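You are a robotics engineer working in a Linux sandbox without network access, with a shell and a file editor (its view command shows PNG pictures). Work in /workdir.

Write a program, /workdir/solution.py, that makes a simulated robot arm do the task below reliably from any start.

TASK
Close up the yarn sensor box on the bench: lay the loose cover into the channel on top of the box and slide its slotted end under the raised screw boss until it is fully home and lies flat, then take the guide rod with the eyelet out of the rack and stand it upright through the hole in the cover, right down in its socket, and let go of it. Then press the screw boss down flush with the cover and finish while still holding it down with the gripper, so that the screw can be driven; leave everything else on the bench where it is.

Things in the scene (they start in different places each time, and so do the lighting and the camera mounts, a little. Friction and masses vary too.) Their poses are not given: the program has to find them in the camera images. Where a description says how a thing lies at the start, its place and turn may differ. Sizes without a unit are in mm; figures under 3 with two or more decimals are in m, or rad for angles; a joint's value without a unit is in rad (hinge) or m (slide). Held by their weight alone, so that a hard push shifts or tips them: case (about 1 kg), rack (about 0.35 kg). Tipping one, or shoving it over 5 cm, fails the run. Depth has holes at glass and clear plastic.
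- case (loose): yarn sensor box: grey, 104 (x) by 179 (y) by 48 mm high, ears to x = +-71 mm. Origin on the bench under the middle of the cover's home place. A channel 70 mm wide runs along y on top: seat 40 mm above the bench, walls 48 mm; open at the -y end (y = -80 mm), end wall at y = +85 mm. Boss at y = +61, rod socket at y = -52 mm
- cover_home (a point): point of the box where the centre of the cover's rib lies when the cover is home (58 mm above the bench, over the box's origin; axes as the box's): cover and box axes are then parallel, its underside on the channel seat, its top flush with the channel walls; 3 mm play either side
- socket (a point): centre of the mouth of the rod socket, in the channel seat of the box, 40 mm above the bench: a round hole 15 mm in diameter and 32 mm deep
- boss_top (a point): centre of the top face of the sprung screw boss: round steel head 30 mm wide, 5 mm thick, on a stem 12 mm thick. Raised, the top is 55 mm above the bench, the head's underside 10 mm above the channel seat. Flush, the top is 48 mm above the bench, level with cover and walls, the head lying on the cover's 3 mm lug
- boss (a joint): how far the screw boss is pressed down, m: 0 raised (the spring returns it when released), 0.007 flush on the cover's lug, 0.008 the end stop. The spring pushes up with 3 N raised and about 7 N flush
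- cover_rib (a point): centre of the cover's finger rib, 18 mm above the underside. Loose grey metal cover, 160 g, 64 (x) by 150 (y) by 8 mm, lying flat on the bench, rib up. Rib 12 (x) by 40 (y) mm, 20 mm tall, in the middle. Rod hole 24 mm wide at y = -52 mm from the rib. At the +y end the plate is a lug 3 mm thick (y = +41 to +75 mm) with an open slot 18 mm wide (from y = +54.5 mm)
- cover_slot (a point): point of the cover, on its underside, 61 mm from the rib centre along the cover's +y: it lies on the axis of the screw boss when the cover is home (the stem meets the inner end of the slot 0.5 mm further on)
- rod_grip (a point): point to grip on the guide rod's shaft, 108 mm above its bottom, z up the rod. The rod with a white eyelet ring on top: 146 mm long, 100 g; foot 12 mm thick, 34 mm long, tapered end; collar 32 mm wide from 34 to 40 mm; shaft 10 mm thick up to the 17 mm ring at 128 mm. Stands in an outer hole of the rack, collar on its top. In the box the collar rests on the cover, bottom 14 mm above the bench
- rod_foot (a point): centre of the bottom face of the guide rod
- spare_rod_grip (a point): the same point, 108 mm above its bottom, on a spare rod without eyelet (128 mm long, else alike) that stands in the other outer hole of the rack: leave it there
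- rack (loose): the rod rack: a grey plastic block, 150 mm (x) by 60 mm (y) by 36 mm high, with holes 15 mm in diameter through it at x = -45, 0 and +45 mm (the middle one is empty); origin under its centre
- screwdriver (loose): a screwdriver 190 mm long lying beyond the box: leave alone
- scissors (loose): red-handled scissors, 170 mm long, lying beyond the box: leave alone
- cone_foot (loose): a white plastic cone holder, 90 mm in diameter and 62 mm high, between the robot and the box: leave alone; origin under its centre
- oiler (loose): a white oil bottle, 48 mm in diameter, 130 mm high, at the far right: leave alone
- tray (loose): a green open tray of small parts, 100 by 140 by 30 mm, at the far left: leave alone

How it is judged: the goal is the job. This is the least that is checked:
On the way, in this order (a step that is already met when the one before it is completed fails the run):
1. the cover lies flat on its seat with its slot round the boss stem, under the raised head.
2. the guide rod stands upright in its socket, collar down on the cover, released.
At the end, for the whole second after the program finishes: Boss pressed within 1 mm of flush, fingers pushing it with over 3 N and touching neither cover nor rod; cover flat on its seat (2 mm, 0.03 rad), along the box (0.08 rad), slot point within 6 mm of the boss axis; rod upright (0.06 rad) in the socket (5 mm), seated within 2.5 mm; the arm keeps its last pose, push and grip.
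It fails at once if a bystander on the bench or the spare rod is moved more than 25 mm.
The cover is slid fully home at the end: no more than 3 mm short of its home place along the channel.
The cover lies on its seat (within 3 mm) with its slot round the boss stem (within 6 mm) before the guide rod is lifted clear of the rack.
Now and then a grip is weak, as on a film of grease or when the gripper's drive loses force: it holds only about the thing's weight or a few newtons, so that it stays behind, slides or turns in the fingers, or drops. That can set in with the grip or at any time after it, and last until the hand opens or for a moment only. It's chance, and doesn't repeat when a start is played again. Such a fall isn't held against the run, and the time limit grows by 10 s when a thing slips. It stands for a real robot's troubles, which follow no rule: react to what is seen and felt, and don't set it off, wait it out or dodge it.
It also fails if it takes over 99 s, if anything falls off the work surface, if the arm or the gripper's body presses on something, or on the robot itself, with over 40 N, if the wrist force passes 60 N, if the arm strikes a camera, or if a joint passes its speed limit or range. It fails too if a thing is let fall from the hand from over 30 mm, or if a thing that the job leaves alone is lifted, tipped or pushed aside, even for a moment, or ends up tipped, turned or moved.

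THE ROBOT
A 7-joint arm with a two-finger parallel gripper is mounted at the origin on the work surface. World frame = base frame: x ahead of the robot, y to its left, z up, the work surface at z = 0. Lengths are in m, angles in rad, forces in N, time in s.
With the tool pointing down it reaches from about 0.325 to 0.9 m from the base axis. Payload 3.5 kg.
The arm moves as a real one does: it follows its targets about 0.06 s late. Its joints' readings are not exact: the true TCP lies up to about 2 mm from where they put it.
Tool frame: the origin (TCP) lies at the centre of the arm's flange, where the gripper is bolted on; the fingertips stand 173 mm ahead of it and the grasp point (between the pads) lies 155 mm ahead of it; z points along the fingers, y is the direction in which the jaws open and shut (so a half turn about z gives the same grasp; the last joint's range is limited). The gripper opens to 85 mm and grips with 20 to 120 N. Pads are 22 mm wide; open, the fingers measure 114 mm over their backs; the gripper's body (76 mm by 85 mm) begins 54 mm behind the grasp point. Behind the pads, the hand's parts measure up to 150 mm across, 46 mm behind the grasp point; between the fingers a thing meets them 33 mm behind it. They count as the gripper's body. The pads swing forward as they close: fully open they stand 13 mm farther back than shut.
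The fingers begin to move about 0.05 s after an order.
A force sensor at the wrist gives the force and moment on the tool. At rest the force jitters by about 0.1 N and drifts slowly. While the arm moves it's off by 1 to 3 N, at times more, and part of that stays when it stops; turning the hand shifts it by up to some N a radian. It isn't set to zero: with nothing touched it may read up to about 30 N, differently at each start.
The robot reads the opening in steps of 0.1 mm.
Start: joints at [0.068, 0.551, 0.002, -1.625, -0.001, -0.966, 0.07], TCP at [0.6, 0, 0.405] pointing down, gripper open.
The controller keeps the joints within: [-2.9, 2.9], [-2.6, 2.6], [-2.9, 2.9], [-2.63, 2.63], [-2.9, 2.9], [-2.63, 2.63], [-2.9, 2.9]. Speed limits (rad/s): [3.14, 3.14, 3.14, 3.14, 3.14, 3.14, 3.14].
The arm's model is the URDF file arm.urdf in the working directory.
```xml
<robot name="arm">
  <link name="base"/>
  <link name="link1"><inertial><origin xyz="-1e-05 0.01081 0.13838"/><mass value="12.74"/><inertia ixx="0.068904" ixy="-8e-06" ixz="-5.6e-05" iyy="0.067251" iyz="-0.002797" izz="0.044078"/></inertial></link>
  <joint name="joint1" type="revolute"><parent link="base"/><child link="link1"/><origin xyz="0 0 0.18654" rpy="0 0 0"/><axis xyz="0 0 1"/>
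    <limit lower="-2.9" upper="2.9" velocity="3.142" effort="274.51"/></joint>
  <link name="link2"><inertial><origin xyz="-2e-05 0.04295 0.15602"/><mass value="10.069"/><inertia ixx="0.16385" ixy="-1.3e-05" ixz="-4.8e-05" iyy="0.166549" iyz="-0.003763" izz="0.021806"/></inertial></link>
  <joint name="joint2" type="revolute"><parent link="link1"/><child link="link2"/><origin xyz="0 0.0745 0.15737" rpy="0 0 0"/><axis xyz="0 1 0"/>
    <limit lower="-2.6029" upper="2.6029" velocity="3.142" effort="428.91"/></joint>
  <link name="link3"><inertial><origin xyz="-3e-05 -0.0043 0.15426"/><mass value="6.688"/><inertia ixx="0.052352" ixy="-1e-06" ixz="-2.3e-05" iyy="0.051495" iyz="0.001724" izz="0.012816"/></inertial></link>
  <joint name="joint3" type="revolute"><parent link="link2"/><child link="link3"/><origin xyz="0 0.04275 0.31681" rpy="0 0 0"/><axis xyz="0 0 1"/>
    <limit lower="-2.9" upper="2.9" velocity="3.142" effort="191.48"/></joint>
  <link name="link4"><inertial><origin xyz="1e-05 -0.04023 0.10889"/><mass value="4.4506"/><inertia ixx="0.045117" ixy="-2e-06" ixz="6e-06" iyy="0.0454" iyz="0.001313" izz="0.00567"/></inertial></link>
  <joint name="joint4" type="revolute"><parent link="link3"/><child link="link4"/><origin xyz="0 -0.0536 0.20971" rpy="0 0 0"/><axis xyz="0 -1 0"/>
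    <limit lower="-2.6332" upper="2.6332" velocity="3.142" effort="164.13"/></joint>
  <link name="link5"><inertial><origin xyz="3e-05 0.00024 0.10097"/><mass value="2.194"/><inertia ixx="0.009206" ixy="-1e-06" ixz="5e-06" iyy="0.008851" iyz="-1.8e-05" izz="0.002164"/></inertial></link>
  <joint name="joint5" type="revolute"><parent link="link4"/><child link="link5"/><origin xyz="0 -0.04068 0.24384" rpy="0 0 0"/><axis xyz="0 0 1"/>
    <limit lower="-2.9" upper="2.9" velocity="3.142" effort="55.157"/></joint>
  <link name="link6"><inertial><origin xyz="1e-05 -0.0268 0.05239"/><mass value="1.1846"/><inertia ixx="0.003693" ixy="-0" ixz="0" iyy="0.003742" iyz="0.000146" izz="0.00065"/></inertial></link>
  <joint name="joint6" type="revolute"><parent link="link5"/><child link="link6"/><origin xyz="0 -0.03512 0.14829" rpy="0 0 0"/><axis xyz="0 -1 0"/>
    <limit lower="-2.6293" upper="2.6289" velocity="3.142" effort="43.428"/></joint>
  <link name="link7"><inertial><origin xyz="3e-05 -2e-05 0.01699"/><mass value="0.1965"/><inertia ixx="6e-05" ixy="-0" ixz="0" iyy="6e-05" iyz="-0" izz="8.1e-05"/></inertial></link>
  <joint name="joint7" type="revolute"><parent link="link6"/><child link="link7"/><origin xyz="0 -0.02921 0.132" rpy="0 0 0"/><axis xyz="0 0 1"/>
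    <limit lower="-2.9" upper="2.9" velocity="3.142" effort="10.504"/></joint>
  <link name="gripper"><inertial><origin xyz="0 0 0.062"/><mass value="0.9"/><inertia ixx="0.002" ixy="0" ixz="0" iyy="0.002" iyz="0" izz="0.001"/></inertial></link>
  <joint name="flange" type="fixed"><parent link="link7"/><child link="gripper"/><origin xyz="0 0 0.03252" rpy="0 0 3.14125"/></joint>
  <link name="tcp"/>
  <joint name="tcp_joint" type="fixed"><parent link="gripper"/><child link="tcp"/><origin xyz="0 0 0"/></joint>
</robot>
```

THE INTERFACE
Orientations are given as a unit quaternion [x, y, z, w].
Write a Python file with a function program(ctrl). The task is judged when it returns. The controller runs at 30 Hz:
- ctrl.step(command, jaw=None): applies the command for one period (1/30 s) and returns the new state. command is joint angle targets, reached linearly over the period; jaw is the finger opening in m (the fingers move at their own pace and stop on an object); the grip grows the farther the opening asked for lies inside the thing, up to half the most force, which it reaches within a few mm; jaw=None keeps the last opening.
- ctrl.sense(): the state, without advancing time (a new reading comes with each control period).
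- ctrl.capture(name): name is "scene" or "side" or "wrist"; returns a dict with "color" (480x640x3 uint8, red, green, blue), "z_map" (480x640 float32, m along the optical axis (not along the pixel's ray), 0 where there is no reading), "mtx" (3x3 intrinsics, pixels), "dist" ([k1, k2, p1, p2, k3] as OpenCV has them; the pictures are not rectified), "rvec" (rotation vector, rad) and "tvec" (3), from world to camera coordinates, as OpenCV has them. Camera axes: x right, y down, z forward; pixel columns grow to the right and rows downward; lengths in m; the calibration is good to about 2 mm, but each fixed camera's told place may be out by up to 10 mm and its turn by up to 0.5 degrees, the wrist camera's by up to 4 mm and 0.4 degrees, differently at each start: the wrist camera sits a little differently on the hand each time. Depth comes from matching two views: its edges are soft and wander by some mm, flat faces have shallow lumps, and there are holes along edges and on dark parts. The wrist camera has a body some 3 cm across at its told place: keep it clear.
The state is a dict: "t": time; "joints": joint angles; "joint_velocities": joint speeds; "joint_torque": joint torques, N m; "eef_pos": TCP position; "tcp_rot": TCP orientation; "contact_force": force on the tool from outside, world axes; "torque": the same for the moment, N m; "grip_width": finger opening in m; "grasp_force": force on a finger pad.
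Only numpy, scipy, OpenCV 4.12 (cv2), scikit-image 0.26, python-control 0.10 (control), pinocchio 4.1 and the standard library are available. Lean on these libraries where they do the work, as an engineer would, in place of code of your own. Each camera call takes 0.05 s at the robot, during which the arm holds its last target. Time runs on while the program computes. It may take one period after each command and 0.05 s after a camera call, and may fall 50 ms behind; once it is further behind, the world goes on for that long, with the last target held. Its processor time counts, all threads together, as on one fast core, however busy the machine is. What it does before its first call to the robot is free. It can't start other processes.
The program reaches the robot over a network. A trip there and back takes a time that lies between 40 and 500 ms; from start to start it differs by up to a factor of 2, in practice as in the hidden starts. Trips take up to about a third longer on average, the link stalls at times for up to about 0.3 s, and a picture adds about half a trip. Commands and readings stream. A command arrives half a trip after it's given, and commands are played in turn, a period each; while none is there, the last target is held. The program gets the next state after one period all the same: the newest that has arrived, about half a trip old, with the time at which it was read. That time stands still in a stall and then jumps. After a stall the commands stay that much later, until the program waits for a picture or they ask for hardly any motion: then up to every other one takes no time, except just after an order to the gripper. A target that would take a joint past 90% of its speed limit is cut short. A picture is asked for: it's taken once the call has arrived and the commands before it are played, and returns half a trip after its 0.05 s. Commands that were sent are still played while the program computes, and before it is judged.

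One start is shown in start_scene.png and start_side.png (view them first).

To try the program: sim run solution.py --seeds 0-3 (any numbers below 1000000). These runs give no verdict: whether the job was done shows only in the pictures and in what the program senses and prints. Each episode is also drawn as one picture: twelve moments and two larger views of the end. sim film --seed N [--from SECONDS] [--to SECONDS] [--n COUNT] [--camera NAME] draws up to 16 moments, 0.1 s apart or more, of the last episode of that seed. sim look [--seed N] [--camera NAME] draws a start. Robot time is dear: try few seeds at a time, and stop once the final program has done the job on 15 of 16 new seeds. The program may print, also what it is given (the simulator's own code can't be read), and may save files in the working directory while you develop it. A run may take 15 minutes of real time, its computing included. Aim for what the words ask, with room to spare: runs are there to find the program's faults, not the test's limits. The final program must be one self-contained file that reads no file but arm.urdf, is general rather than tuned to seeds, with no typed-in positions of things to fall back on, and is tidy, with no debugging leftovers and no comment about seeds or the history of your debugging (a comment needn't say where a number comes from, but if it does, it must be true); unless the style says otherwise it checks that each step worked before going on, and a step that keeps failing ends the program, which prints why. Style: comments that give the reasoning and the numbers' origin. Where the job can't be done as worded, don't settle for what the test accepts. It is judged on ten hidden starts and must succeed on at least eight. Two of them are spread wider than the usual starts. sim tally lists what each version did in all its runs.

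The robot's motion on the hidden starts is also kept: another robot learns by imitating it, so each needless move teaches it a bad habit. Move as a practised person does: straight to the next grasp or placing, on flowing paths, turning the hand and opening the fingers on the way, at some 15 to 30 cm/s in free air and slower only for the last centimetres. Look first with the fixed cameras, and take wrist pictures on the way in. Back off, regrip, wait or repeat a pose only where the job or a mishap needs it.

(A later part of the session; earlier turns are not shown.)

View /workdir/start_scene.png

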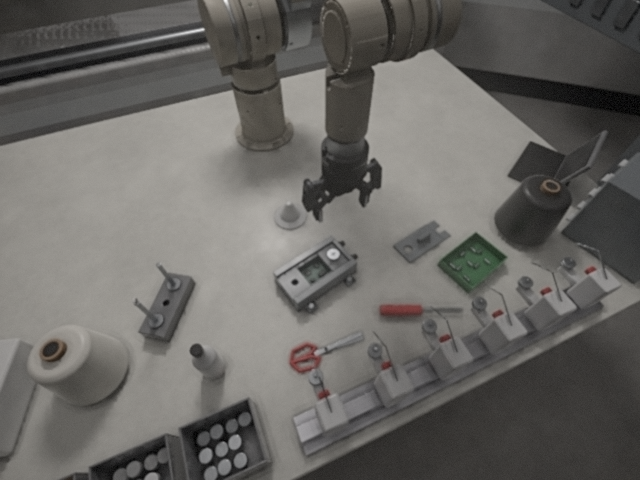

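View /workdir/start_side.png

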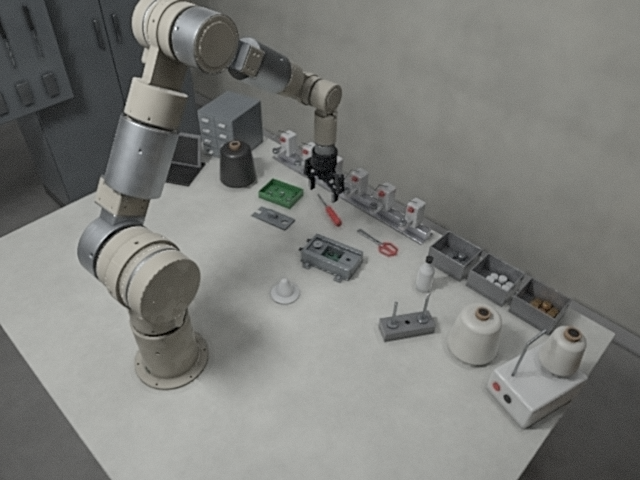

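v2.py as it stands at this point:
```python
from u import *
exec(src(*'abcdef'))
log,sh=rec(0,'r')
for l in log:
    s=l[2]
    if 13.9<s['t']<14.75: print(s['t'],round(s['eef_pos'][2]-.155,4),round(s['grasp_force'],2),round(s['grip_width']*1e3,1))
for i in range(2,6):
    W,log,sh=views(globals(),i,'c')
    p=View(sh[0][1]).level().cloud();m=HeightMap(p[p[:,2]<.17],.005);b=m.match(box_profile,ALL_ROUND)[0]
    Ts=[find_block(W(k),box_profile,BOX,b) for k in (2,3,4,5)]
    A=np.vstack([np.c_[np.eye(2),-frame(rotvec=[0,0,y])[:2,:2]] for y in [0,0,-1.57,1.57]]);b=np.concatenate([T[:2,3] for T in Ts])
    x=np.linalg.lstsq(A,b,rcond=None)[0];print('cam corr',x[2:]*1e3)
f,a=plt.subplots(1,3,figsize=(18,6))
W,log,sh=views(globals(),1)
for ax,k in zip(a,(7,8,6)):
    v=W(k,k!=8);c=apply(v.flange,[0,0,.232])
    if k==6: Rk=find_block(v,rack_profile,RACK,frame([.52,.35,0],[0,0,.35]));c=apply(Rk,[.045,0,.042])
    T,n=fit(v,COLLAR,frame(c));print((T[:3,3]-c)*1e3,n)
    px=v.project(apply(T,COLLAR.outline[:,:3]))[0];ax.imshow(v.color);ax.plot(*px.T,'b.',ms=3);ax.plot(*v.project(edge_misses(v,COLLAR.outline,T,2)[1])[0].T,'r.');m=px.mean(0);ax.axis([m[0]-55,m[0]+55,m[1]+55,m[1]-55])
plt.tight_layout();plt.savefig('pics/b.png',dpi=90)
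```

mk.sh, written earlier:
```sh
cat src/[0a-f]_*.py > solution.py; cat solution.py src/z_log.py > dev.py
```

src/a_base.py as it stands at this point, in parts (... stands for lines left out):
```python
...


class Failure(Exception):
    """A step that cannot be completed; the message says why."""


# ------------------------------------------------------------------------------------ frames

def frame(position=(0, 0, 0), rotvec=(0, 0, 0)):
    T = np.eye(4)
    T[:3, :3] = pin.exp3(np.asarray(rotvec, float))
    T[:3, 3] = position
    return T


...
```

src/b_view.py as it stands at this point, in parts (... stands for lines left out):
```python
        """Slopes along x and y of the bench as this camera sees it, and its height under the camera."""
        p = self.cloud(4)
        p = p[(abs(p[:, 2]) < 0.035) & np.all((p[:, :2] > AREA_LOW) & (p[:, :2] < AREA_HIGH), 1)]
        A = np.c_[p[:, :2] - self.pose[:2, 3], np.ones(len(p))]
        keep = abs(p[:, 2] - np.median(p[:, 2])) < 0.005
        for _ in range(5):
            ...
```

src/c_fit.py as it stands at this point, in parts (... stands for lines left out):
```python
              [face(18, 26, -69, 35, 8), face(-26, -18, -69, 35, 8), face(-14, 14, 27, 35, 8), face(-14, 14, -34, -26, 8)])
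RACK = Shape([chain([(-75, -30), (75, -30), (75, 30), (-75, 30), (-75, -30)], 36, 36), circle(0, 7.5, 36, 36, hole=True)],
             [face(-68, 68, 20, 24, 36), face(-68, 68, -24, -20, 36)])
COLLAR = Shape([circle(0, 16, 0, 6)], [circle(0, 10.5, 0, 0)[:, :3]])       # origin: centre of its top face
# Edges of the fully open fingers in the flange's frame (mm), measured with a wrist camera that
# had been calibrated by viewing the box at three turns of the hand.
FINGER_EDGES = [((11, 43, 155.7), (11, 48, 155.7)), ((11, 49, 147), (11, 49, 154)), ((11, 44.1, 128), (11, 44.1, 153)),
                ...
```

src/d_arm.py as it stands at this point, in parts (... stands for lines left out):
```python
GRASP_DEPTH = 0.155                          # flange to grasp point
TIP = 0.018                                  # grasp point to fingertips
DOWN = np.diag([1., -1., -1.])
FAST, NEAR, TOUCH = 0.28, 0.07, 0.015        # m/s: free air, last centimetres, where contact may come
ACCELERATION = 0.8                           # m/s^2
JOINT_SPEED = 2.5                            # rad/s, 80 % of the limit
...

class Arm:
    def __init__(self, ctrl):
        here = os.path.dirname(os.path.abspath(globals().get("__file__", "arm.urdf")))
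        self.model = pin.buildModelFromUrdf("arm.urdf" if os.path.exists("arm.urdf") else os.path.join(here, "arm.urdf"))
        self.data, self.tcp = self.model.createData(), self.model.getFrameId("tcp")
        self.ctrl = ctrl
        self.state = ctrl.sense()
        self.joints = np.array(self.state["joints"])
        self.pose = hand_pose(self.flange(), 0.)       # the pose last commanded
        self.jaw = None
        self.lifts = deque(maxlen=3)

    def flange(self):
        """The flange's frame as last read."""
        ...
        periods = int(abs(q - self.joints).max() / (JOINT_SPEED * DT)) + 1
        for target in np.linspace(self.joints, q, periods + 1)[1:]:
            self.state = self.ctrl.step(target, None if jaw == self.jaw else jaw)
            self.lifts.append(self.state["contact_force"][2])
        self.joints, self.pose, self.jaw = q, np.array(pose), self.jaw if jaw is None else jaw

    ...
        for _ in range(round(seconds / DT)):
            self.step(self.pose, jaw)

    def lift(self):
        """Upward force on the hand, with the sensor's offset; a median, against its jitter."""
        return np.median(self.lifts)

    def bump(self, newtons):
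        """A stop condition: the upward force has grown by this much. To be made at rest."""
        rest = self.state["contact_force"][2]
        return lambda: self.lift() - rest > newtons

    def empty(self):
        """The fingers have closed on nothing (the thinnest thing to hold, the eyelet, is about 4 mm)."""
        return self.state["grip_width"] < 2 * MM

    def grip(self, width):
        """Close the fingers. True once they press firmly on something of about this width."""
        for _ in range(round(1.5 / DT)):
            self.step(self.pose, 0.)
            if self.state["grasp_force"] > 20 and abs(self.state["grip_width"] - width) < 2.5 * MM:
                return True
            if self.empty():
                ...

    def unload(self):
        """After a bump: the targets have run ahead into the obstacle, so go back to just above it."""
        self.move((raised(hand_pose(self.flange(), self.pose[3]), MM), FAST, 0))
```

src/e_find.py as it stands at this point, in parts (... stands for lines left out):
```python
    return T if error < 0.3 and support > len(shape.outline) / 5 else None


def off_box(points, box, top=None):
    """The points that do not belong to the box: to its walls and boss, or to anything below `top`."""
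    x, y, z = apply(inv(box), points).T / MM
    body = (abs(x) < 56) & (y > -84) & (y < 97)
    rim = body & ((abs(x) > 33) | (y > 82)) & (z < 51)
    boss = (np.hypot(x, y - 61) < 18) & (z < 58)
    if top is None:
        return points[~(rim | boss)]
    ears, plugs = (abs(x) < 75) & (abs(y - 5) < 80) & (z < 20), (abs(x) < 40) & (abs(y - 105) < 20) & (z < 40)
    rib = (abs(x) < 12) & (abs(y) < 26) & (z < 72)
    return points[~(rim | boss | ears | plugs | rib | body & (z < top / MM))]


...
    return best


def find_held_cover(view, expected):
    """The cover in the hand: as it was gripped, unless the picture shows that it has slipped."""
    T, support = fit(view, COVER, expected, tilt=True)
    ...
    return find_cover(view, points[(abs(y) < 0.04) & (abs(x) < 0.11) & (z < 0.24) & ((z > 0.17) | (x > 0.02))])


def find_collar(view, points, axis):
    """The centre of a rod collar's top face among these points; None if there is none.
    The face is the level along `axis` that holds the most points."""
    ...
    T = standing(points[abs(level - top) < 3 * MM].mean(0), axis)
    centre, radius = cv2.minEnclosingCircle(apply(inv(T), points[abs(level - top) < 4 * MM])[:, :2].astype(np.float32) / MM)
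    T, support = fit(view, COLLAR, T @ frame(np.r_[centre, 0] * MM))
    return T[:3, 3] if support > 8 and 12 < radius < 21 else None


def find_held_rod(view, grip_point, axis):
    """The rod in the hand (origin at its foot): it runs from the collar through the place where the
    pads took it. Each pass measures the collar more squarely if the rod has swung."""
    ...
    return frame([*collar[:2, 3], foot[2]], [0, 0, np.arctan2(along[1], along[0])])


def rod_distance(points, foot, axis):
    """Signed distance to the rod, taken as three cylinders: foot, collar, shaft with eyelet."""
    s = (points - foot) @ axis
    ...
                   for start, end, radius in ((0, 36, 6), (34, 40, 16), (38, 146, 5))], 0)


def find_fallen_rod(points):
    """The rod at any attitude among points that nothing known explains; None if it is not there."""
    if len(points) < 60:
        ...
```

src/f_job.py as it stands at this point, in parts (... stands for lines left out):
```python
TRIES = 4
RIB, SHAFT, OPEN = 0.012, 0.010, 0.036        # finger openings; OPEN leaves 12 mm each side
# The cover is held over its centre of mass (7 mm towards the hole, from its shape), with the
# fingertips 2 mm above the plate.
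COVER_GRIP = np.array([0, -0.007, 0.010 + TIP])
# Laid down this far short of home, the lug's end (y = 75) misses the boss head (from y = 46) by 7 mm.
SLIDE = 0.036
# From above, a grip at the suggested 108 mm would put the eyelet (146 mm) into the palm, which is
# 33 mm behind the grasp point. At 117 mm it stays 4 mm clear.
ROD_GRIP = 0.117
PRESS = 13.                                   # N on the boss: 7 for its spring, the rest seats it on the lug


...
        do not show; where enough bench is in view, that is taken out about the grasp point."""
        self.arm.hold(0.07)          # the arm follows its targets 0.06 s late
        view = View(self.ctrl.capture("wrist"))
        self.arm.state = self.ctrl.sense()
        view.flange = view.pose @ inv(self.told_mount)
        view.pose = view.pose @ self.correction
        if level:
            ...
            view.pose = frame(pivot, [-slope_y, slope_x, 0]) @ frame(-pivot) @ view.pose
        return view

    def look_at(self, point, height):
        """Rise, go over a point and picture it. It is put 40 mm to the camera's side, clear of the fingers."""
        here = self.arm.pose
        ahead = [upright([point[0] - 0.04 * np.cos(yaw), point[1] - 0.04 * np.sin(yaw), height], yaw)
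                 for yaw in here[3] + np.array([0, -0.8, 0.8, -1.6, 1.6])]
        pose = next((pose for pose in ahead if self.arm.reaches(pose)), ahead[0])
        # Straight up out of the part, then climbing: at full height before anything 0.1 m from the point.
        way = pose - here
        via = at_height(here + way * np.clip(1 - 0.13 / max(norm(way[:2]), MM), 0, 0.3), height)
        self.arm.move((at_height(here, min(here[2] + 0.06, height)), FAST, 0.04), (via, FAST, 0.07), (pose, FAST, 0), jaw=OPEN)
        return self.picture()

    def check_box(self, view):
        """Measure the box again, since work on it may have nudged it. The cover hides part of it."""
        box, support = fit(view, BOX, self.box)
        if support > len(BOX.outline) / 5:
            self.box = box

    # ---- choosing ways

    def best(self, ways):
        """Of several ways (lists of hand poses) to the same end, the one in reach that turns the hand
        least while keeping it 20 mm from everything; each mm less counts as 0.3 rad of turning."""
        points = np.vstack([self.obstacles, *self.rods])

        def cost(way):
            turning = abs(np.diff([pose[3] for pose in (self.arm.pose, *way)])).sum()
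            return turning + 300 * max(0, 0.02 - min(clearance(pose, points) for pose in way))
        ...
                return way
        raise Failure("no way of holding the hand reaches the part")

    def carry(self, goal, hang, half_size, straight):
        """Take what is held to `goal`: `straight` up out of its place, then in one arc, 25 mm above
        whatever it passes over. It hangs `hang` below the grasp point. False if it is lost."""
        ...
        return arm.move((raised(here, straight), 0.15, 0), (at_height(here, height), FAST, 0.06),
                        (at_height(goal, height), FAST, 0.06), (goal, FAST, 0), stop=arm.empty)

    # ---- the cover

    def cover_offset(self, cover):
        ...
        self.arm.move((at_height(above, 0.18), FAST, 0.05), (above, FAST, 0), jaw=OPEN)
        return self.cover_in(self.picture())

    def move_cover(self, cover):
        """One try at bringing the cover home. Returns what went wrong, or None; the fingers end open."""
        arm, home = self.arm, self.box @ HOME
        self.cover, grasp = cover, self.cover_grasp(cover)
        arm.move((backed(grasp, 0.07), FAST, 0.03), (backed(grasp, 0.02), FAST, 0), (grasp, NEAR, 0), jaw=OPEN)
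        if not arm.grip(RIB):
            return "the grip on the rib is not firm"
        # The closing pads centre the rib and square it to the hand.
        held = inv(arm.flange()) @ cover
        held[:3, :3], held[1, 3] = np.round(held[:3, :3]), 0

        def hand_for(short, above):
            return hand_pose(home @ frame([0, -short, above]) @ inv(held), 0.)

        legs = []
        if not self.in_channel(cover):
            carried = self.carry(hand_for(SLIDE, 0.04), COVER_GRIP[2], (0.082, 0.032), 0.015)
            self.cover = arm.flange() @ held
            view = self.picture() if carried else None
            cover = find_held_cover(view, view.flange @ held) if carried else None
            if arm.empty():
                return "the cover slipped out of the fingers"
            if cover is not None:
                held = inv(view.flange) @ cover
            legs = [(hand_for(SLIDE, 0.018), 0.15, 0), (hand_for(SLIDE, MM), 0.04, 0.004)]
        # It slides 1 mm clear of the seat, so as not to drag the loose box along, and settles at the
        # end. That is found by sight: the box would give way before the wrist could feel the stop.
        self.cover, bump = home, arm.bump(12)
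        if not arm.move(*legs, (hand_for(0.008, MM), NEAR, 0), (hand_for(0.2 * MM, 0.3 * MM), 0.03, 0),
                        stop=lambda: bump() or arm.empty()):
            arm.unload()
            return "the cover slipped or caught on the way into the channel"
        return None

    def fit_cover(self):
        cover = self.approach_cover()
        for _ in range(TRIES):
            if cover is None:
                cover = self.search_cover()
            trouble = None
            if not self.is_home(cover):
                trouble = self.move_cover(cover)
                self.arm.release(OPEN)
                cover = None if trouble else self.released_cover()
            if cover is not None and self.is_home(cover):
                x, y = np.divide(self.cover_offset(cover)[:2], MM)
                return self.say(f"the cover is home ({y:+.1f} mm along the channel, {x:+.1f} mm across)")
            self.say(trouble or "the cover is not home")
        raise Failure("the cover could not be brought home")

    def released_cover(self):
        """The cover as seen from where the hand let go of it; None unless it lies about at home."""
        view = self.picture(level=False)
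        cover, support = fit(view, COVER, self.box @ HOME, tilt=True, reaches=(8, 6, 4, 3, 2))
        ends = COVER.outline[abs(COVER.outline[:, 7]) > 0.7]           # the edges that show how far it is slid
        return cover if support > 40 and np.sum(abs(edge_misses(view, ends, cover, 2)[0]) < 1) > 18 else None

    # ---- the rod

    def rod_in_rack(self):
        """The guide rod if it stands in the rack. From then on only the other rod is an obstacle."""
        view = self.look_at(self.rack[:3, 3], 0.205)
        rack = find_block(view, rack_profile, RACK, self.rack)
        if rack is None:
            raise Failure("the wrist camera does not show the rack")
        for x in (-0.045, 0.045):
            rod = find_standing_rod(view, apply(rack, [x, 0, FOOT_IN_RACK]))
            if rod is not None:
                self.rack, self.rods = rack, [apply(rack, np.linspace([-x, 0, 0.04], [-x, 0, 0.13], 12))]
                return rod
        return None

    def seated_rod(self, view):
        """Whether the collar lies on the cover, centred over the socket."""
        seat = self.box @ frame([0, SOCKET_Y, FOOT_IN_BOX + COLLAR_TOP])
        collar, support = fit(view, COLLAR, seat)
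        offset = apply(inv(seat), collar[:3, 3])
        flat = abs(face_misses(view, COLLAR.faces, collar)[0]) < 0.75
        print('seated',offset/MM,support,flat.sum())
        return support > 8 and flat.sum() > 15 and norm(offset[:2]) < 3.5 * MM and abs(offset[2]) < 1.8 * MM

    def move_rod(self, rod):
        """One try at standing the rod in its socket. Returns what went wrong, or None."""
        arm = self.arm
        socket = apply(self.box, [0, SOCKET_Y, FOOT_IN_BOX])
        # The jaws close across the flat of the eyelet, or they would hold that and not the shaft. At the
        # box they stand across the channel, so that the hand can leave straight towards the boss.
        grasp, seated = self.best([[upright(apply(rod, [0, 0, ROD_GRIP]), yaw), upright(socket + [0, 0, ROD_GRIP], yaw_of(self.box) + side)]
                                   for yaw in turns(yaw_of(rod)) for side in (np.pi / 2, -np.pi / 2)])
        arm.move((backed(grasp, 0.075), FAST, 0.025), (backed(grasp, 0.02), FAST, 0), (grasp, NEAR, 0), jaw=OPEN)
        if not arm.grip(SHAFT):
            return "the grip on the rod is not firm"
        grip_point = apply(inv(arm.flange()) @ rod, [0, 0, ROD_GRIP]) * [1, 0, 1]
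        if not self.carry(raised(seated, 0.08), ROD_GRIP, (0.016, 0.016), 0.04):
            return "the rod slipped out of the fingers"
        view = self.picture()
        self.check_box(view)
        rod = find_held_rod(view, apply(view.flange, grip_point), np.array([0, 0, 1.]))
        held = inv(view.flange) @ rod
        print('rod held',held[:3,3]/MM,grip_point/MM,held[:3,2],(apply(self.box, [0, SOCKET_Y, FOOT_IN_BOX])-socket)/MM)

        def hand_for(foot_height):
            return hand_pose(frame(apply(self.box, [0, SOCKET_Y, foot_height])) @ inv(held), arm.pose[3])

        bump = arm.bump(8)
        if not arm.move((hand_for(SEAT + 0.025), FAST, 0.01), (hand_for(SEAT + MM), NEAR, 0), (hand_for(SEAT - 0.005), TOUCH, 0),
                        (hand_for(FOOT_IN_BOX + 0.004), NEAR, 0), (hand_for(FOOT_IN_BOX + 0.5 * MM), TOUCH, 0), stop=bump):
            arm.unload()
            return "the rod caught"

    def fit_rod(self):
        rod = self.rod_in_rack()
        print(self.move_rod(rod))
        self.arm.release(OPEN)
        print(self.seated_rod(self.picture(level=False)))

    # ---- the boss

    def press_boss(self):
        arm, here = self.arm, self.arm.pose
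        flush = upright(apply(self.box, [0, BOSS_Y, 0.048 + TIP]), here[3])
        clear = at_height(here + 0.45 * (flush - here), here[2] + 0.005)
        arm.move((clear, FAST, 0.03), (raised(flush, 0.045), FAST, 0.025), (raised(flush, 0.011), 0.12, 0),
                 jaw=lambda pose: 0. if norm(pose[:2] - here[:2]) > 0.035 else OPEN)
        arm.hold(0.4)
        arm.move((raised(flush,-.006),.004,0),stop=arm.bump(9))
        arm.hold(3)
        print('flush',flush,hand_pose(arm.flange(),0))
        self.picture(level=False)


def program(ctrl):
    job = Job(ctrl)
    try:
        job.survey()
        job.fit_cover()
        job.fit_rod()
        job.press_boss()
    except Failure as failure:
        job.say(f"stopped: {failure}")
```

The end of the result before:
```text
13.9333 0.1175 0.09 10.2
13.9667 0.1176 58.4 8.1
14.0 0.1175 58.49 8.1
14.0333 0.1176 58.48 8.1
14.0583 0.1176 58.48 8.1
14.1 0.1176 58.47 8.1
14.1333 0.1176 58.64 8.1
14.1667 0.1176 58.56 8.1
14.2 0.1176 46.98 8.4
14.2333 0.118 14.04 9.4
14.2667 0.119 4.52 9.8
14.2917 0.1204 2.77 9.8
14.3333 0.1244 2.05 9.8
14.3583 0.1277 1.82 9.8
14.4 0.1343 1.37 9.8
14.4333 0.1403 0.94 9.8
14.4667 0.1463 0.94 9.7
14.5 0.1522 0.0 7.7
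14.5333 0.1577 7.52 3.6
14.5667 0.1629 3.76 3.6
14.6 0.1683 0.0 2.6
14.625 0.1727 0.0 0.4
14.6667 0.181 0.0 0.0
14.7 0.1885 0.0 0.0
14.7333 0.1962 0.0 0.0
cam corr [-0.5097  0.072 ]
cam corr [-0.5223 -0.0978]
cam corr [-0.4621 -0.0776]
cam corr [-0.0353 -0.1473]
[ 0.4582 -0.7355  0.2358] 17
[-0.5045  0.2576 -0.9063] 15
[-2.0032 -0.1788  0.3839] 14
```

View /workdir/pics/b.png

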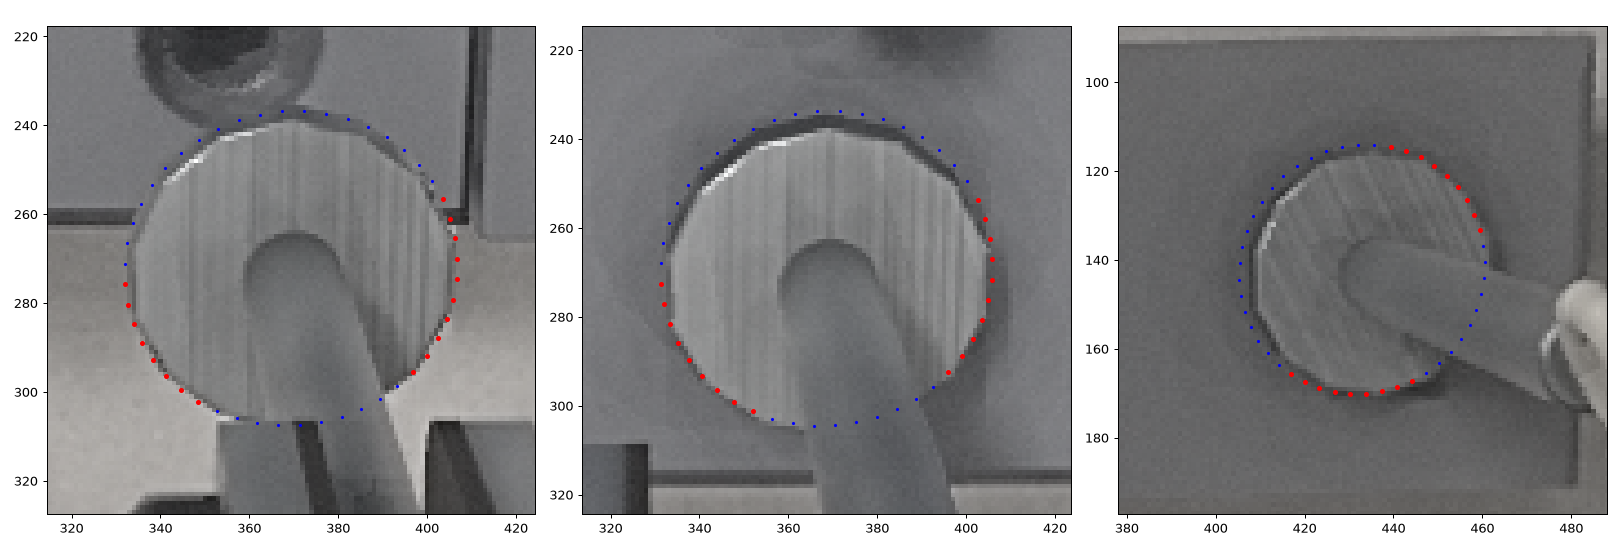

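```bash
cd /workdir; cat > src/0_doc.py <<'E'
"""Close the yarn sensor box: slide the cover home, stand the guide rod in it, hold the boss down.

The fixed cameras find box, cover and rack to about a centimetre. The wrist camera, calibrated on
the robot's own fingers, then measures each part to about half a millimetre: on the way in, again
in the hand just above its place (it may have slipped), and once more as the fingers let go.
The link's delay makes force feedback slow, so parts are placed by sight, and the wrist force
only guards against bumps and ends the final press.
"""
E
python3 - <<'E'
s=open('src/a_base.py').read()
s=s.replace('''    """A step that cannot be completed; the message says why."""
''','''    """A step that cannot be completed; the message says why."""


class Mishap(Exception):
    """A try that went wrong. With `in_place`, the part is still where it was, between the fingers."""

    def __init__(self, message, in_place=False):
        super().__init__(message)
        self.in_place = in_place
''')
open('src/a_base.py','w').write(s)

s=open('src/b_view.py').read()
s=s.replace('''        A = np.c_[p[:, :2] - self''','''        if len(p) < 1000:
            return np.zeros(3)
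        A = np.c_[p[:, :2] - self''')
open('src/b_view.py','w').write(s)

s=open('src/c_fit.py').read()
s=s.replace("155.7","155.0")
s=s.replace('''COLLAR = Shape([circle(0, 16, 0, 6)], [circle(0, 10.5, 0, 0)[:, :3]])       # origin: centre of its top face
''','''# The collar, about the centre of its top face. It is faceted, with a mean radius of 15.7 mm in the pictures.
# Its whole top rim is used (by giving it a tall wall), and of its bottom rim the half towards the camera.
COLLAR = Shape([circle(0, 15.7, 0, 99), circle(0, 15.7, -6, 0, hole=True)], [circle(0, 10.5, 0, 0)[:, :3]])
''')
open('src/c_fit.py','w').write(s)

s=open('src/d_arm.py').read()
s=s.replace('''FAST, NEAR, TOUCH = 0.28, 0.07, 0.015        # m/s: free air, last centimetres, where contact may come''','''STIFFNESS = 10 / MM                          # N/m of the arm pushing down, measured on the boss
# Speeds in m/s: free air, the last centimetres, and where a hard contact may come. A stop takes
# effect some 0.3 s late, which at the last speed adds 30 N: half the wrist's limit.
FAST, NEAR, TOUCH = 0.28, 0.07, 0.010''')
s=s.replace('''(the thinnest thing to hold, the eyelet, is about 4 mm)."""
        return self.state["grip_width"] < 2 * MM''','''(even the eyelet keeps them some 2 mm apart)."""
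        return self.state["grip_width"] < 0.8 * MM

    def firm(self):
        """A sound grip reads about 60 N."""
        return self.state["grasp_force"] > 25''')
s=s.replace('''self.state["grasp_force"] > 20 and abs(self.state["grip_width"] - width) < 2.5 * MM:''','''self.firm() and abs(self.state["grip_width"] - width) < 3.5 * MM:      # the pads give 2 mm''').replace("round(1.5 / DT)","round(1.2 / DT)")
s=s.replace('''    def bump(self, newtons):
        """A stop condition: the upward force has grown by this much. To be made at rest."""
        rest = self.state["contact_force"][2]
        return lambda: self.lift() - rest > newtons

''','')
s=s.replace('''    def lift(self):
        """Upward force on the hand, with the sensor's offset; a median, against its jitter."""
        return np.median(self.lifts)
''','''    def tare(self):
        """Take the force now read as zero. For use at rest, touching nothing."""
        self.state = self.ctrl.sense()
        self.zero = self.state["contact_force"][2]
        self.forces = deque([self.zero] * 3, maxlen=3)

    def push(self):
        """The force with which the hand pushes down; a median of three, against its jitter."""
        return np.median(self.forces) - self.zero
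''').replace("        self.lifts = deque(maxlen=3)\n","").replace("self.lifts.append","self.forces.append").replace("        self.state = ctrl.sense()\n","        self.tare()\n")
s=s.replace('''        here = os.path.dirname(os.path.abspath(globals().get("__file__", "arm.urdf")))
        self.model = pin.buildModelFromUrdf("arm.urdf" if os.path.exists("arm.urdf") else os.path.join(here, "arm.urdf"))''','''        self.model = pin.buildModelFromUrdf("arm.urdf")''')
s=s.replace('''        self.move((raised(hand_pose(self.flange(), self.pose[3]), MM), FAST, 0))''','''        self.move((raised(hand_pose(self.flange(), self.pose[3]), 2 * MM), FAST, 0))''')
open('src/d_arm.py','w').write(s)

s=open('src/e_find.py').read()
a=s.index('def find_held_cover');b=s.index('def find_collar')
s=s[:a]+'''def find_held_cover(view, expected, box):
    """The cover in the hand: as it was gripped, unless the picture shows that it has slipped."""
    T, support = fit(view, COVER, expected, tilt=True)
    change = inv(expected) @ T
    if support > 40 and ends_seen(view, T) and norm(change[:3, 3]) < 2 * MM and tilt_of(change) < 0.025:
        return fit(view, COVER, expected)[0]
    points = off_box(view.cloud(2), box)
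    x, y, z = apply(inv(view.flange), points).T
    beside_fingers = (z > 0.17) | (x > 0.02)
    return find_cover(view, points[(abs(y) < 0.04) & (abs(x) < 0.11) & (z < 0.24) & beside_fingers])


def ends_seen(view, cover):
    """Whether enough crosswise edges confirm the cover's place along its length; its sides alone cannot."""
    return np.sum(abs(edge_misses(view, COVER.outline[abs(COVER.outline[:, 7]) > 0.7], cover, 2)[0]) < 1) > 18


'''+s[b:]
s=s.replace("support > 8 and 12","support > 14 and 12")
a=s.index('def find_held_rod');b=s.index('def rod_distance')
s=s[:a]+'''def find_held_rod(view, expected, box):
    """The rod in the hand (origin at its foot), which may have slid down or swung; None if not seen."""
    points, axis = off_box(view.cloud(2), box, closed=True), expected[:3, 2]
    if abs(axis @ view.flange[:3, 2]) < 0.9:
        # Held aslant, it shows its side and not its collar's face: fit it whole to the depth.
        x, _, z = apply(inv(view.flange), points).T
        points = points[((abs(x) > 0.014) | (z > 0.175)) & (rod_distance(points, expected[:3, 3], axis) < 8 * MM)]
        return fit_rod_to(points, expected)[0] if len(points) > 60 else None
    # It runs from its collar through the place where the pads took it, which is on the
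    # expected axis, 4 mm past the grasp point. A second pass sees a swung collar squarely.
    grip = expected[:3, 3] + axis * ((apply(view.flange, [0, 0, GRASP_DEPTH + 4 * MM]) - expected[:3, 3]) @ axis)
    below = (grip - points) @ axis
    points = points[(below > 0.03) & (below < 0.125) & (norm(points - grip + np.outer(below, axis), axis=1) < 0.055)
                    & (points[:, 2] > 0.05)]
    for _ in range(2):
        collar = find_collar(view, points, axis)
        if collar is None:
            return None
        axis = (grip - collar) / norm(grip - collar)
    # The pads keep it square to the jaw axis, so only its swing about that axis is taken.
    jaw_axis = view.flange[:3, 1]
    T = standing(collar, axis - jaw_axis * ((axis - expected[:3, 2]) @ jaw_axis))
    return T @ frame([0, 0, -COLLAR_TOP])


def find_standing_rod(view, foot):
    """The guide rod if it stands at `foot`, with x along its eyelet; None otherwise.
    Only the eyelet reaches above 137 mm: the spare rod ends at 128."""
    points = view.cloud(1, solid=False) - foot
    ring = points[(norm(points[:, :2], axis=1) < 0.014) & (points[:, 2] > 0.137) & (points[:, 2] < 0.152), :2]
    if len(ring) < 40:
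        return None
    along = np.linalg.eigh(np.cov(ring.T))[1][:, 1]
    return frame(foot, [0, 0, np.arctan2(along[1], along[0])])


'''+s[b:]
a=s.index('def find_fallen_rod')
s=s[:a]+'''def fit_rod_to(points, start):
    """The rod's pose that best fits these points, and their mean distance from it."""
    def moved(change):
        return start @ frame(change[:3], [*change[3:], 0])

    result = least_squares(lambda change: rod_distance(points, *moved(change)[:3, [3, 2]].T), np.zeros(5),
                           loss="soft_l1", f_scale=MM, x_scale=[MM] * 3 + [0.01] * 2, max_nfev=25)
    return standing(*moved(result.x)[:3, [3, 2]].T), abs(result.fun).mean()


def blobs(points, least):
    """Groups of at least so many points that hang together as seen from above, the largest first."""
    if not len(points):
        return []
    cells = tuple(((points[:, :2] - points[:, :2].min(0)) / (3 * MM)).astype(int).T)
    grid = np.zeros(np.max(cells, 1) + 1, bool)
    grid[cells] = True
    labels = ndimage.label(ndimage.binary_dilation(grid, iterations=3))[0][cells]
    return sorted((points[labels == label] for label in np.flatnonzero(np.bincount(labels) >= least)), key=len, reverse=True)


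def find_fallen_rod(groups):
    """The rod at any attitude as one of these groups of points; None if none has its shape."""
    fits = [(None, 1.8 * MM)]
    for points in groups:
        points = points[::len(points) // 500 + 1]
        long_axis = np.linalg.eigh(np.cov(points.T))[1][:, 2]
        if 0.105 < np.ptp(points @ long_axis) < 0.2:
            for axis in (long_axis, -long_axis):
                # The camera sees the upper side, so the axis lies some 4 mm below the points.
                feet = points.mean(0) - [0, 0, 4 * MM] - np.outer(np.arange(30, 100, 2) * MM, axis)
                foot = min(feet, key=lambda foot: abs(rod_distance(points, foot, axis)).mean())
                fits.append(fit_rod_to(points, standing(foot, axis)))
    return min(fits, key=lambda found: found[1])[0]

'''
s=s.replace('''def off_box(points, box, top=None):
    """The points that do not belong to the box: to its walls and boss, or to anything below `top`."""''','''def off_box(points, box, closed=False):
    """The points that are not within 3 mm of the box's walls and boss or, if it is `closed`, of any
    part of it and its cover."""''').replace("if top is None:","if not closed:").replace("z < top / MM","z < 51")
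open('src/e_find.py','w').write(s)

s=open('src/f_job.py').read()
s=s.replace("fingertips 2 mm above","fingertips 3 mm above").replace("0.010 + TIP","0.011 + TIP")
s=s.replace('''PRESS = 13. ''','''# A fallen rod is gripped nearer its collar, where it lies higher, and at 48 degrees to the fingers:
# the hand then leans about as far to pick it up as to stand it upright.
FALLEN_GRIP, SLANT = 0.080, np.radians(48)
PRESS = 16. ''')
s=s.replace("        self.arm.state = self.ctrl.sense()\n","        self.arm.tare()\n")
a=s.index('    def carry(');b=s.index('    # ---- the cover')
s=s[:a]+'''    # ---- handling a part

    def take(self, grasp, width, name):
        """Go in along the fingers, unless they are round the part already, and grip it."""
        legs = [(backed(grasp, 0.075), FAST, 0.025), (backed(grasp, 0.02), FAST, 0), (grasp, NEAR, 0)]
        self.arm.move(*(legs if norm(self.arm.pose - grasp) > 0.03 else legs[2:]), jaw=OPEN)
        if not self.arm.grip(width):
            raise Mishap(f"the grip on the {name} is not firm", in_place=abs(self.arm.state["grip_width"] - width) < MM)

    def carry(self, goal, hang, half_size, straight, name):
        """Take the part to `goal`: `straight` up out of its place, then in one arc, 25 mm above whatever
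        it passes over. It hangs `hang` below the grasp point and spans `half_size` about it."""
        arm, here = self.arm, self.arm.pose
        points, top = np.vstack([self.obstacles, *self.rods]), 0.
        points = points[points[:, 2] > goal[2] - hang - 0.025]
        for pose in np.linspace(here, goal, 25):
            under = np.all(abs((points - pose[:3]) @ frame(rotvec=[0, 0, pose[3]])[:3, :2]) < np.add(half_size, 0.022), 1)
            top = points[under, 2].max(initial=top)
        height = max(goal[2], top + hang + 0.025, here[2] + straight + 0.03)

        def weak_at_lift():
            return not arm.firm() and norm(arm.pose - here) < 0.025

        # A grip that weakens higher up is carried on with: there is no gentler place to put the part
        # than where it is going, and the picture there shows how it has slid.
        if arm.move((raised(here, 0.012), NEAR, 0), (raised(here, straight), 0.15, 0), (at_height(here, height), FAST, 0.06),
                    (at_height(goal, height), FAST, 0.06), (goal, FAST, 0), stop=lambda: arm.empty() or weak_at_lift()):
            return
        if arm.empty():
            raise Mishap(f"the {name} slipped out of the fingers")
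        arm.move((here, TOUCH, 0), stop=lambda: arm.push() > 7)
        raise Mishap(f"the grip on the {name} went weak, so it was put back", in_place=not arm.empty())

    def set_down(self, find, held, goal, stages, name):
        """Measure the part in the hand and take it through `stages` of (offset from `goal()`, speed, corner
        radius); `held` is its pose in the flange's frame so far. If the grip changes on the way, the
        part is measured again. False if it met something and was drawn back 2 mm."""
        arm = self.arm
        for attempt in range(TRIES):
            view = self.picture(level=attempt == 0)
            part = None if arm.empty() else find(view, view.flange @ held, self.box)
            if arm.empty():
                raise Mishap(f"the {name} slipped out of the fingers")
            if part is not None:
                held = inv(view.flange) @ part
            target = goal(view)
            distance = norm((view.flange @ held - target)[:3, 3])
            # A part that could not be measured is lowered by feel all the way.
            legs = [(hand_pose(target @ frame(offset) @ inv(held), arm.pose[3]), TOUCH if part is None else speed, radius)
                    for offset, speed, radius in stages if norm(offset) < distance]
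            firm = arm.firm()
            if arm.move(*legs, stop=lambda: arm.push() > 10 or arm.empty() or arm.firm() != firm):
                return True
            if arm.push() > 10:
                arm.unload()
                return False
        raise Mishap(f"the {name} keeps slipping in the fingers")

'''+s[b:]
a=s.index('    def move_cover(');b=s.index('def program')
s=s[:a]+'''    def move_cover(self, cover):
        """Grip the cover and bring it home; if it lies in the channel already, only slide it."""
        arm, home = self.arm, self.box @ HOME
        self.take(self.cover_grasp(cover), RIB, "cover")
        # The closing pads centre the rib and square it to the hand.
        held = inv(arm.flange()) @ cover
        held[:3, :3], held[1, 3] = np.round(held[:3, :3]), 0
        if not self.in_channel(cover):
            above = hand_pose(home @ frame([0, -SLIDE, 0.04]) @ inv(held), 0.)
            self.carry(above, COVER_GRIP[2], (0.082, 0.032), 0.015, "cover")
        # It enters slowly between the walls (8 mm high) and slides 1 mm clear of the seat, so as not to
        # drag the loose box along. It settles 1 mm before the stem meets the slot's end: the box
        # would give way before the wrist could feel that stop.
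        stages = [((0, -SLIDE, 0.020), 0.15, 0.005), ((0, -SLIDE, 0.010), NEAR, 0), ((0, -SLIDE, MM), 0.03, 0.004),
                  ((0, -0.008, MM), NEAR, 0), ((0, -0.5 * MM, 0.3 * MM), 0.03, 0)]
        if not self.set_down(find_held_cover, held, lambda view: home, stages, "cover"):
            raise Mishap("the cover caught on its way into the channel")

    def released_cover(self):
        """The cover as seen from where the hand let go of it; None unless it lies about at home."""
        view = self.picture(level=False)
        cover, support = fit(view, COVER, self.box @ HOME, tilt=True, reaches=(8, 6, 4, 3, 2))
        return cover if support > 40 and ends_seen(view, cover) and self.in_channel(cover) else None

    def fit_cover(self):
        cover = self.approach_cover()
        for _ in range(TRIES):
            if cover is None:
                cover = self.search_cover()
            if not self.is_home(cover):
                try:
                    self.move_cover(cover)
                except Mishap as mishap:
                    self.say(mishap)
                    self.cover = frame(apply(self.arm.flange(), [0, 0, GRASP_DEPTH]))
                    self.arm.release(OPEN)
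                    cover = cover if mishap.in_place else None
                    continue
                self.arm.release(OPEN)
                self.cover, cover = self.box @ HOME, self.released_cover()
            if cover is not None and self.is_home(cover):
                x, y = np.divide(self.cover_offset(cover)[:2], MM)
                return self.say(f"the cover is home ({y:+.1f} mm along the channel, {x:+.1f} mm across)")
            self.say("the cover is not seen at home")
        raise Failure("the cover could not be brought home")

    # ---- the rod

    def socket(self):
        """Where the seated rod's foot is."""
        return apply(self.box, [0, SOCKET_Y, FOOT_IN_BOX])

    def rod_in_rack(self):
        """The guide rod if it stands in the rack. From then on only the spare rod is an obstacle."""
        view = self.look_at(self.rack[:3, 3], 0.205)
        rack = find_block(view, rack_profile, RACK, self.rack)
        for x in (-0.045, 0.045, 0.) if rack is not None else ():
            rod = find_standing_rod(view, apply(rack, [x, 0, FOOT_IN_RACK]))
            if rod is not None:
                self.rack = rack
                self.rods = [max(self.rods, key=lambda points: norm(points[0, :2] - rod[:2, 3]))]
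                self.obstacles = self.obstacles[(norm(self.obstacles[:, :2] - rod[:2, 3], axis=1) > 0.04)
                                                | (self.obstacles[:, 2] < 0.05)]
                return rod
        return None

    def rod_seated(self, view):
        """Whether the collar lies flat on the cover, centred over the socket."""
        seat = frame(self.socket() + [0, 0, COLLAR_TOP])
        collar, support = fit(view, COLLAR, seat)
        offset = collar[:3, 3] - seat[:3, 3]
        flat = np.sum(abs(face_misses(view, COLLAR.faces, collar)[0]) < 0.75)
        seated = support > 14 and flat > 20 and norm(offset[:2]) < 3.5 * MM and abs(offset[2]) < 1.8 * MM
        if seated:
            self.say(f"the rod is seated ({norm(offset[:2]) / MM:.1f} mm off centre, {offset[2] / MM:+.1f} mm in height)")
        return seated

    def strangers(self, points, least):
        """Groups of points above the bench that are neither the box nor anything seen at the start."""
        points = off_box(points[(points[:, 2] > self.box[2, 3] + 5 * MM) & (points[:, 2] < 0.19)], self.box, closed=True)
        points = points[np.all((points[:, :2] > AREA_LOW) & (points[:, :2] < AREA_HIGH), 1)]
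        # The fixed cameras may be 12 mm out sideways, but after levelling hardly at all in height.
        squash = [1, 1, 2.5]
        distance = cKDTree(self.obstacles * squash).query(points * squash, distance_upper_bound=0.012)[0]
        return blobs(points[np.isinf(distance)], least)

    def fallen_rod(self, spot):
        """Look for the rod where it was lost, then where that picture or the fixed cameras show something new."""
        for attempt in range(4):
            groups = self.strangers(self.look_at(spot, 0.23).cloud(2), 60)
            rod = find_fallen_rod(groups)
            for _ in range(8 if rod is not None else 0):       # it may be rolling: two pictures must agree
                last, rod = rod, find_fallen_rod(self.strangers(self.picture().cloud(2), 60))
                if rod is None:
                    break
                if norm(apply(rod, [0, 0, COLLAR_TOP]) - apply(last, [0, 0, COLLAR_TOP])) < 2 * MM:
                    return rod
            if attempt == 1 or not groups:
                groups = self.strangers(self.overview()[1], 15)
            if not groups:
                break
            spot = groups[0].mean(0)
        raise Failure("the guide rod fell and is nowhere to be seen")

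    def rod_ways(self, rod):
        """The ways to hold the rod: pairs of the hand's pose to take it and to seat it."""
        if tilt_of(rod) == 0:
            # In the rack. The jaws close across the flat of the eyelet, or they would hold that and not the
            # shaft. At the box they stand across the channel, so the hand can leave straight for the boss.
            grip = np.array([0, 0, ROD_GRIP])
            return [[upright(rod[:3, 3] + grip, yaw), upright(self.socket() + grip, wrap(yaw_of(self.box) + side))]
                    for yaw in turns(yaw_of(rod)) for side in (np.pi / 2, -np.pi / 2)]
        # Fallen. The leaning pads' lowest corners, 21 mm below the grasp point, take it just clear of the bench.
        axis, point, ways = rod[:3, 2], apply(rod, [0, 0, FALLEN_GRIP]), []
        point[2] = max(point[2] + 0.010 * norm(axis[:2]), self.box[2, 3] + 0.023)
        footward = np.arctan2(-axis[1], -axis[0])
        for yaw in turns(footward):
            grasp = np.r_[point, yaw, (SLANT - tilt_of(rod)) * np.cos(yaw - footward), 0]
            hand = inv(rod) @ hand_frame(grasp)
            ways += [[grasp, hand_pose(frame(self.socket(), [0, 0, turn]) @ hand, 0.)] for turn in ALL_ROUND[::3]]
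        # Leaning along the channel keeps the wrist well bent and inside the arm's reach.
        return [way for way in ways if abs(np.sin(way[1][3])) > 0.8]

    def move_rod(self, rod):
        """Grip the rod and stand it in its socket."""
        arm = self.arm
        grasp, seated = self.best(self.rod_ways(rod))
        if grasp[4]:
            arm.move((at_height(backed(grasp, 0.075), arm.pose[2]), FAST, 0))      # lean high above the clutter
        self.take(grasp, SHAFT, "rod")
        held = inv(arm.flange()) @ rod
        held[1, 3] = 0
        # The foot is 34 mm deep in the rack. It stops 54 mm above the seat: room for a rod that has slid down.
        self.carry(raised(seated, 0.08), seated[2] - FOOT_IN_BOX, (0.08 if grasp[4] else 0.016, 0.016), 0.04, "rod")

        def goal(view):
            self.check_box(view)
            return frame(self.socket())

        # Heights above its seated place. The foot enters the socket's mouth at 26 mm, slowly.
        stages = [((0, 0, height * MM), speed, radius) for height, speed, radius in
                  ((48, FAST, 0.01), (34, NEAR, 0), (26.5, NEAR, 0), (22, TOUCH, 0), (2.5, NEAR, 0), (0.5, TOUCH, 0))]
        for _ in range(TRIES):
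            # The rod may stand at any turn, so its frame is re-based to need none.
            flange = hand_frame(arm.pose)
            held = inv(flange) @ standing(*(flange @ held)[:3, [3, 2]].T)
            if self.set_down(find_held_rod, held, goal, stages, "rod") or arm.pose[2] < seated[2] + 0.012:
                return                       # once that deep, it drops home by itself
            self.say("the rod caught at the socket's mouth")
            arm.move((raised(arm.pose, 0.02), NEAR, 0))
        raise Failure("the rod does not go into the socket")

    def fit_rod(self):
        rod = self.rod_in_rack()
        if rod is None:
            raise Failure("the rack shows no rod with an eyelet")
        for _ in range(TRIES):
            try:
                self.move_rod(rod)
                self.arm.release(OPEN)
                if self.rod_seated(self.picture(level=False)):
                    return
                spot = self.socket()
            except Mishap as mishap:
                self.say(mishap)
                spot = apply(self.arm.flange(), [0, 0, GRASP_DEPTH])
                self.arm.release(OPEN)
                if mishap.in_place and tilt_of(rod) == 0:
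                    continue
            # It may have dropped into the socket or back into the rack; if not, it lies somewhere.
            if norm(spot[:2] - self.socket()[:2]) < 0.03 and self.rod_seated(self.look_at(spot, 0.23)):
                return
            rod = self.rod_in_rack() if norm(spot[:2] - self.rack[:2, 3]) < 0.08 else None
            if rod is None:
                rod = self.fallen_rod(spot)
        raise Failure("the guide rod could not be stood in its socket")

    # ---- the boss

    def press_boss(self):
        """Press with the shut fingertips (22 by 13 mm), which fit inside the 30 mm head."""
        arm, here = self.arm, self.arm.pose
        point = apply(self.box, [0, BOSS_Y, 0.048 + TIP])
        flush, = self.best([[upright(point, yaw)] for yaw in turns(yaw_of(self.box) + np.pi / 2)])
        if here[2] < 0.15 and norm((here - flush)[3:]) < 0.1:
            # The rod passes out sideways between the open fingers.
            legs = [(at_height(here + 0.45 * (flush - here), here[2] + 0.005), FAST, 0.03)]
        else:
            legs = [*self.way_out(0.21), (at_height(flush, 0.21), FAST, 0.04)]
        # The head is met 7 mm above flush. Its spring gives at most 7 N, so 10.5 N mean that it lies on the
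        # lug. A higher limit holds before the last crawl, as the sensor is 3 N out in motion.
        arm.move(*legs, (raised(flush, 0.045), FAST, 0.025), (raised(flush, 0.010), 0.12, 0), (raised(flush, 1.5 * MM), 0.02, 0),
                 (raised(flush, -3 * MM), 0.003, 0), jaw=lambda pose: 0. if norm(pose[:2] - point[:2]) < 0.075 else OPEN,
                 stop=lambda: arm.push() > (10.5 if arm.pose[2] < flush[2] + MM else 18))
        for _ in range(TRIES):
            arm.hold(0.5)
            above = hand_pose(arm.flange(), 0.)[2] - flush[2]
            if abs(above) > 3 * MM:
                break
            if 11 < arm.push() < 28:
                return self.say(f"holding the boss down with {arm.push():.0f} N ({above / MM:+.1f} mm from flush as measured)")
            arm.move((raised(arm.pose, (arm.push() - PRESS) / STIFFNESS), 0.003, 0))
        raise Failure(f"the boss does not go flush: {arm.push():.0f} N at {above / MM:+.1f} mm")


'''+s[b:]
a=s.index('    def look_at(');b=s.index('    def check_box')
s=s[:a]+'''    def look_at(self, point, height):
        """Rise, go over a point and picture it. It is put 40 mm to the camera's side, clear of the fingers."""
        here = self.arm.pose
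        ahead = [upright([point[0] - 0.04 * np.cos(yaw), point[1] - 0.04 * np.sin(yaw), height], yaw)
                 for yaw in here[3] + np.array([0, -0.8, 0.8, -1.6, 1.6])]
        pose = next((pose for pose in ahead if self.arm.reaches(pose)), ahead[0])
        self.arm.move(*self.way_out(height), (pose, FAST, 0), jaw=OPEN)
        return self.picture()

'''+s[b:]
s=s.replace('''    # ---- choosing ways
''','''    # ---- choosing ways

    def way_out(self, height):
        """Legs that draw the open fingers off a part and curve up to a height above the rods."""
        here = self.arm.pose
        out = backed(here, np.clip(height - here[2], 0, 0.04))
        return [(out, FAST, 0.01), (at_height(out, height), FAST, 0.6 * abs(height - here[2]))]
''')
open('src/f_job.py','w').write(s)
E
sed -i '/^import os$/d' src/a_base.py; sh mk.sh; python3 v2.py | tail -7;  sim run dev.py --seeds 6-9
```

```text
14.5333 0.1577 7.52 3.6
14.5667 0.1629 3.76 3.6
14.6 0.1683 0.0 2.6
14.625 0.1727 0.0 0.4
14.6667 0.181 0.0 0.0
14.7 0.1885 0.0 0.0
14.7333 0.1962 0.0 0.0
seed 6: ran (28.37 s, 0.75 s of it while the program computed)
  peaks (forces smoothed over 0.04 s; joint_speed as a share of its limit): {'wrist_N': 17.23, 'joint_speed': 0.56}
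  printed:
     14.9 s  the cover is home (-0.7 mm along the channel, -0.0 mm across)
     23.6 s  the rod is seated (0.4 mm off centre, -0.6 mm in height)
     26.9 s  holding the boss down with 17 N (-1.2 mm from flush as measured)
    tag 25034096
seed 7: ran (25.52 s, 0.82 s of it while the program computed)
  peaks (forces smoothed over 0.04 s; joint_speed as a share of its limit): {'wrist_N': 9.14, 'joint_speed': 0.28}
  printed:
     16.7 s  the cover is not seen at home
     24.1 s  stopped: the hand pose [ 0.546  0.161  0.07   3.207 -0.06   0.004] is out of reach
    tag 24071703
seed 8: ran (18.65 s, 0.82 s of it while the program computed)
  peaks (forces smoothed over 0.04 s; joint_speed as a share of its limit): {'wrist_N': 3.68, 'joint_speed': 0.28}
  printed:
     14.9 s  the cover is home (-1.0 mm along the channel, -0.2 mm across)
     17.0 s  stopped: no way of holding the hand reaches the part
    tag 19316490
seed 9: ran (21.3 s, 0.78 s of it while the program computed)
  peaks (forces smoothed over 0.04 s; joint_speed as a share of its limit): {'wrist_N': 4.26, 'joint_speed': 0.74}
  printed:
     15.0 s  the cover is home (-0.3 mm along the channel, +0.3 mm across)
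     19.9 s  stopped: the hand pose [ 0.39  -0.276  0.162  0.    -0.838  0.   ] is out of reach
    tag 24877164
seed 6 drawn, picture: /workdir/pics/film_16_6.png
seed 7 drawn, picture: /workdir/pics/film_16_7.png
seed 8 drawn, picture: /workdir/pics/film_16_8.png
seed 9 drawn, picture: /workdir/pics/film_16_9.png
4 run
Traceback (most recent call last):
  File "/workdir/v2.py", line 10, in <module>
    Ts=[find_block(W(k),box_profile,BOX,b) for k in (2,3,4,5)]
                   ~^^^
  File "/workdir/u.py", line 21, in W
    def W(k,level=True): j.ctrl.s=sh[k][1];return j.picture(level)
                                                  ~~~~~~~~~^^^^^^^
  File "<string>", line 789, in picture
AttributeError: 'A' object has no attribute 'tare'
```

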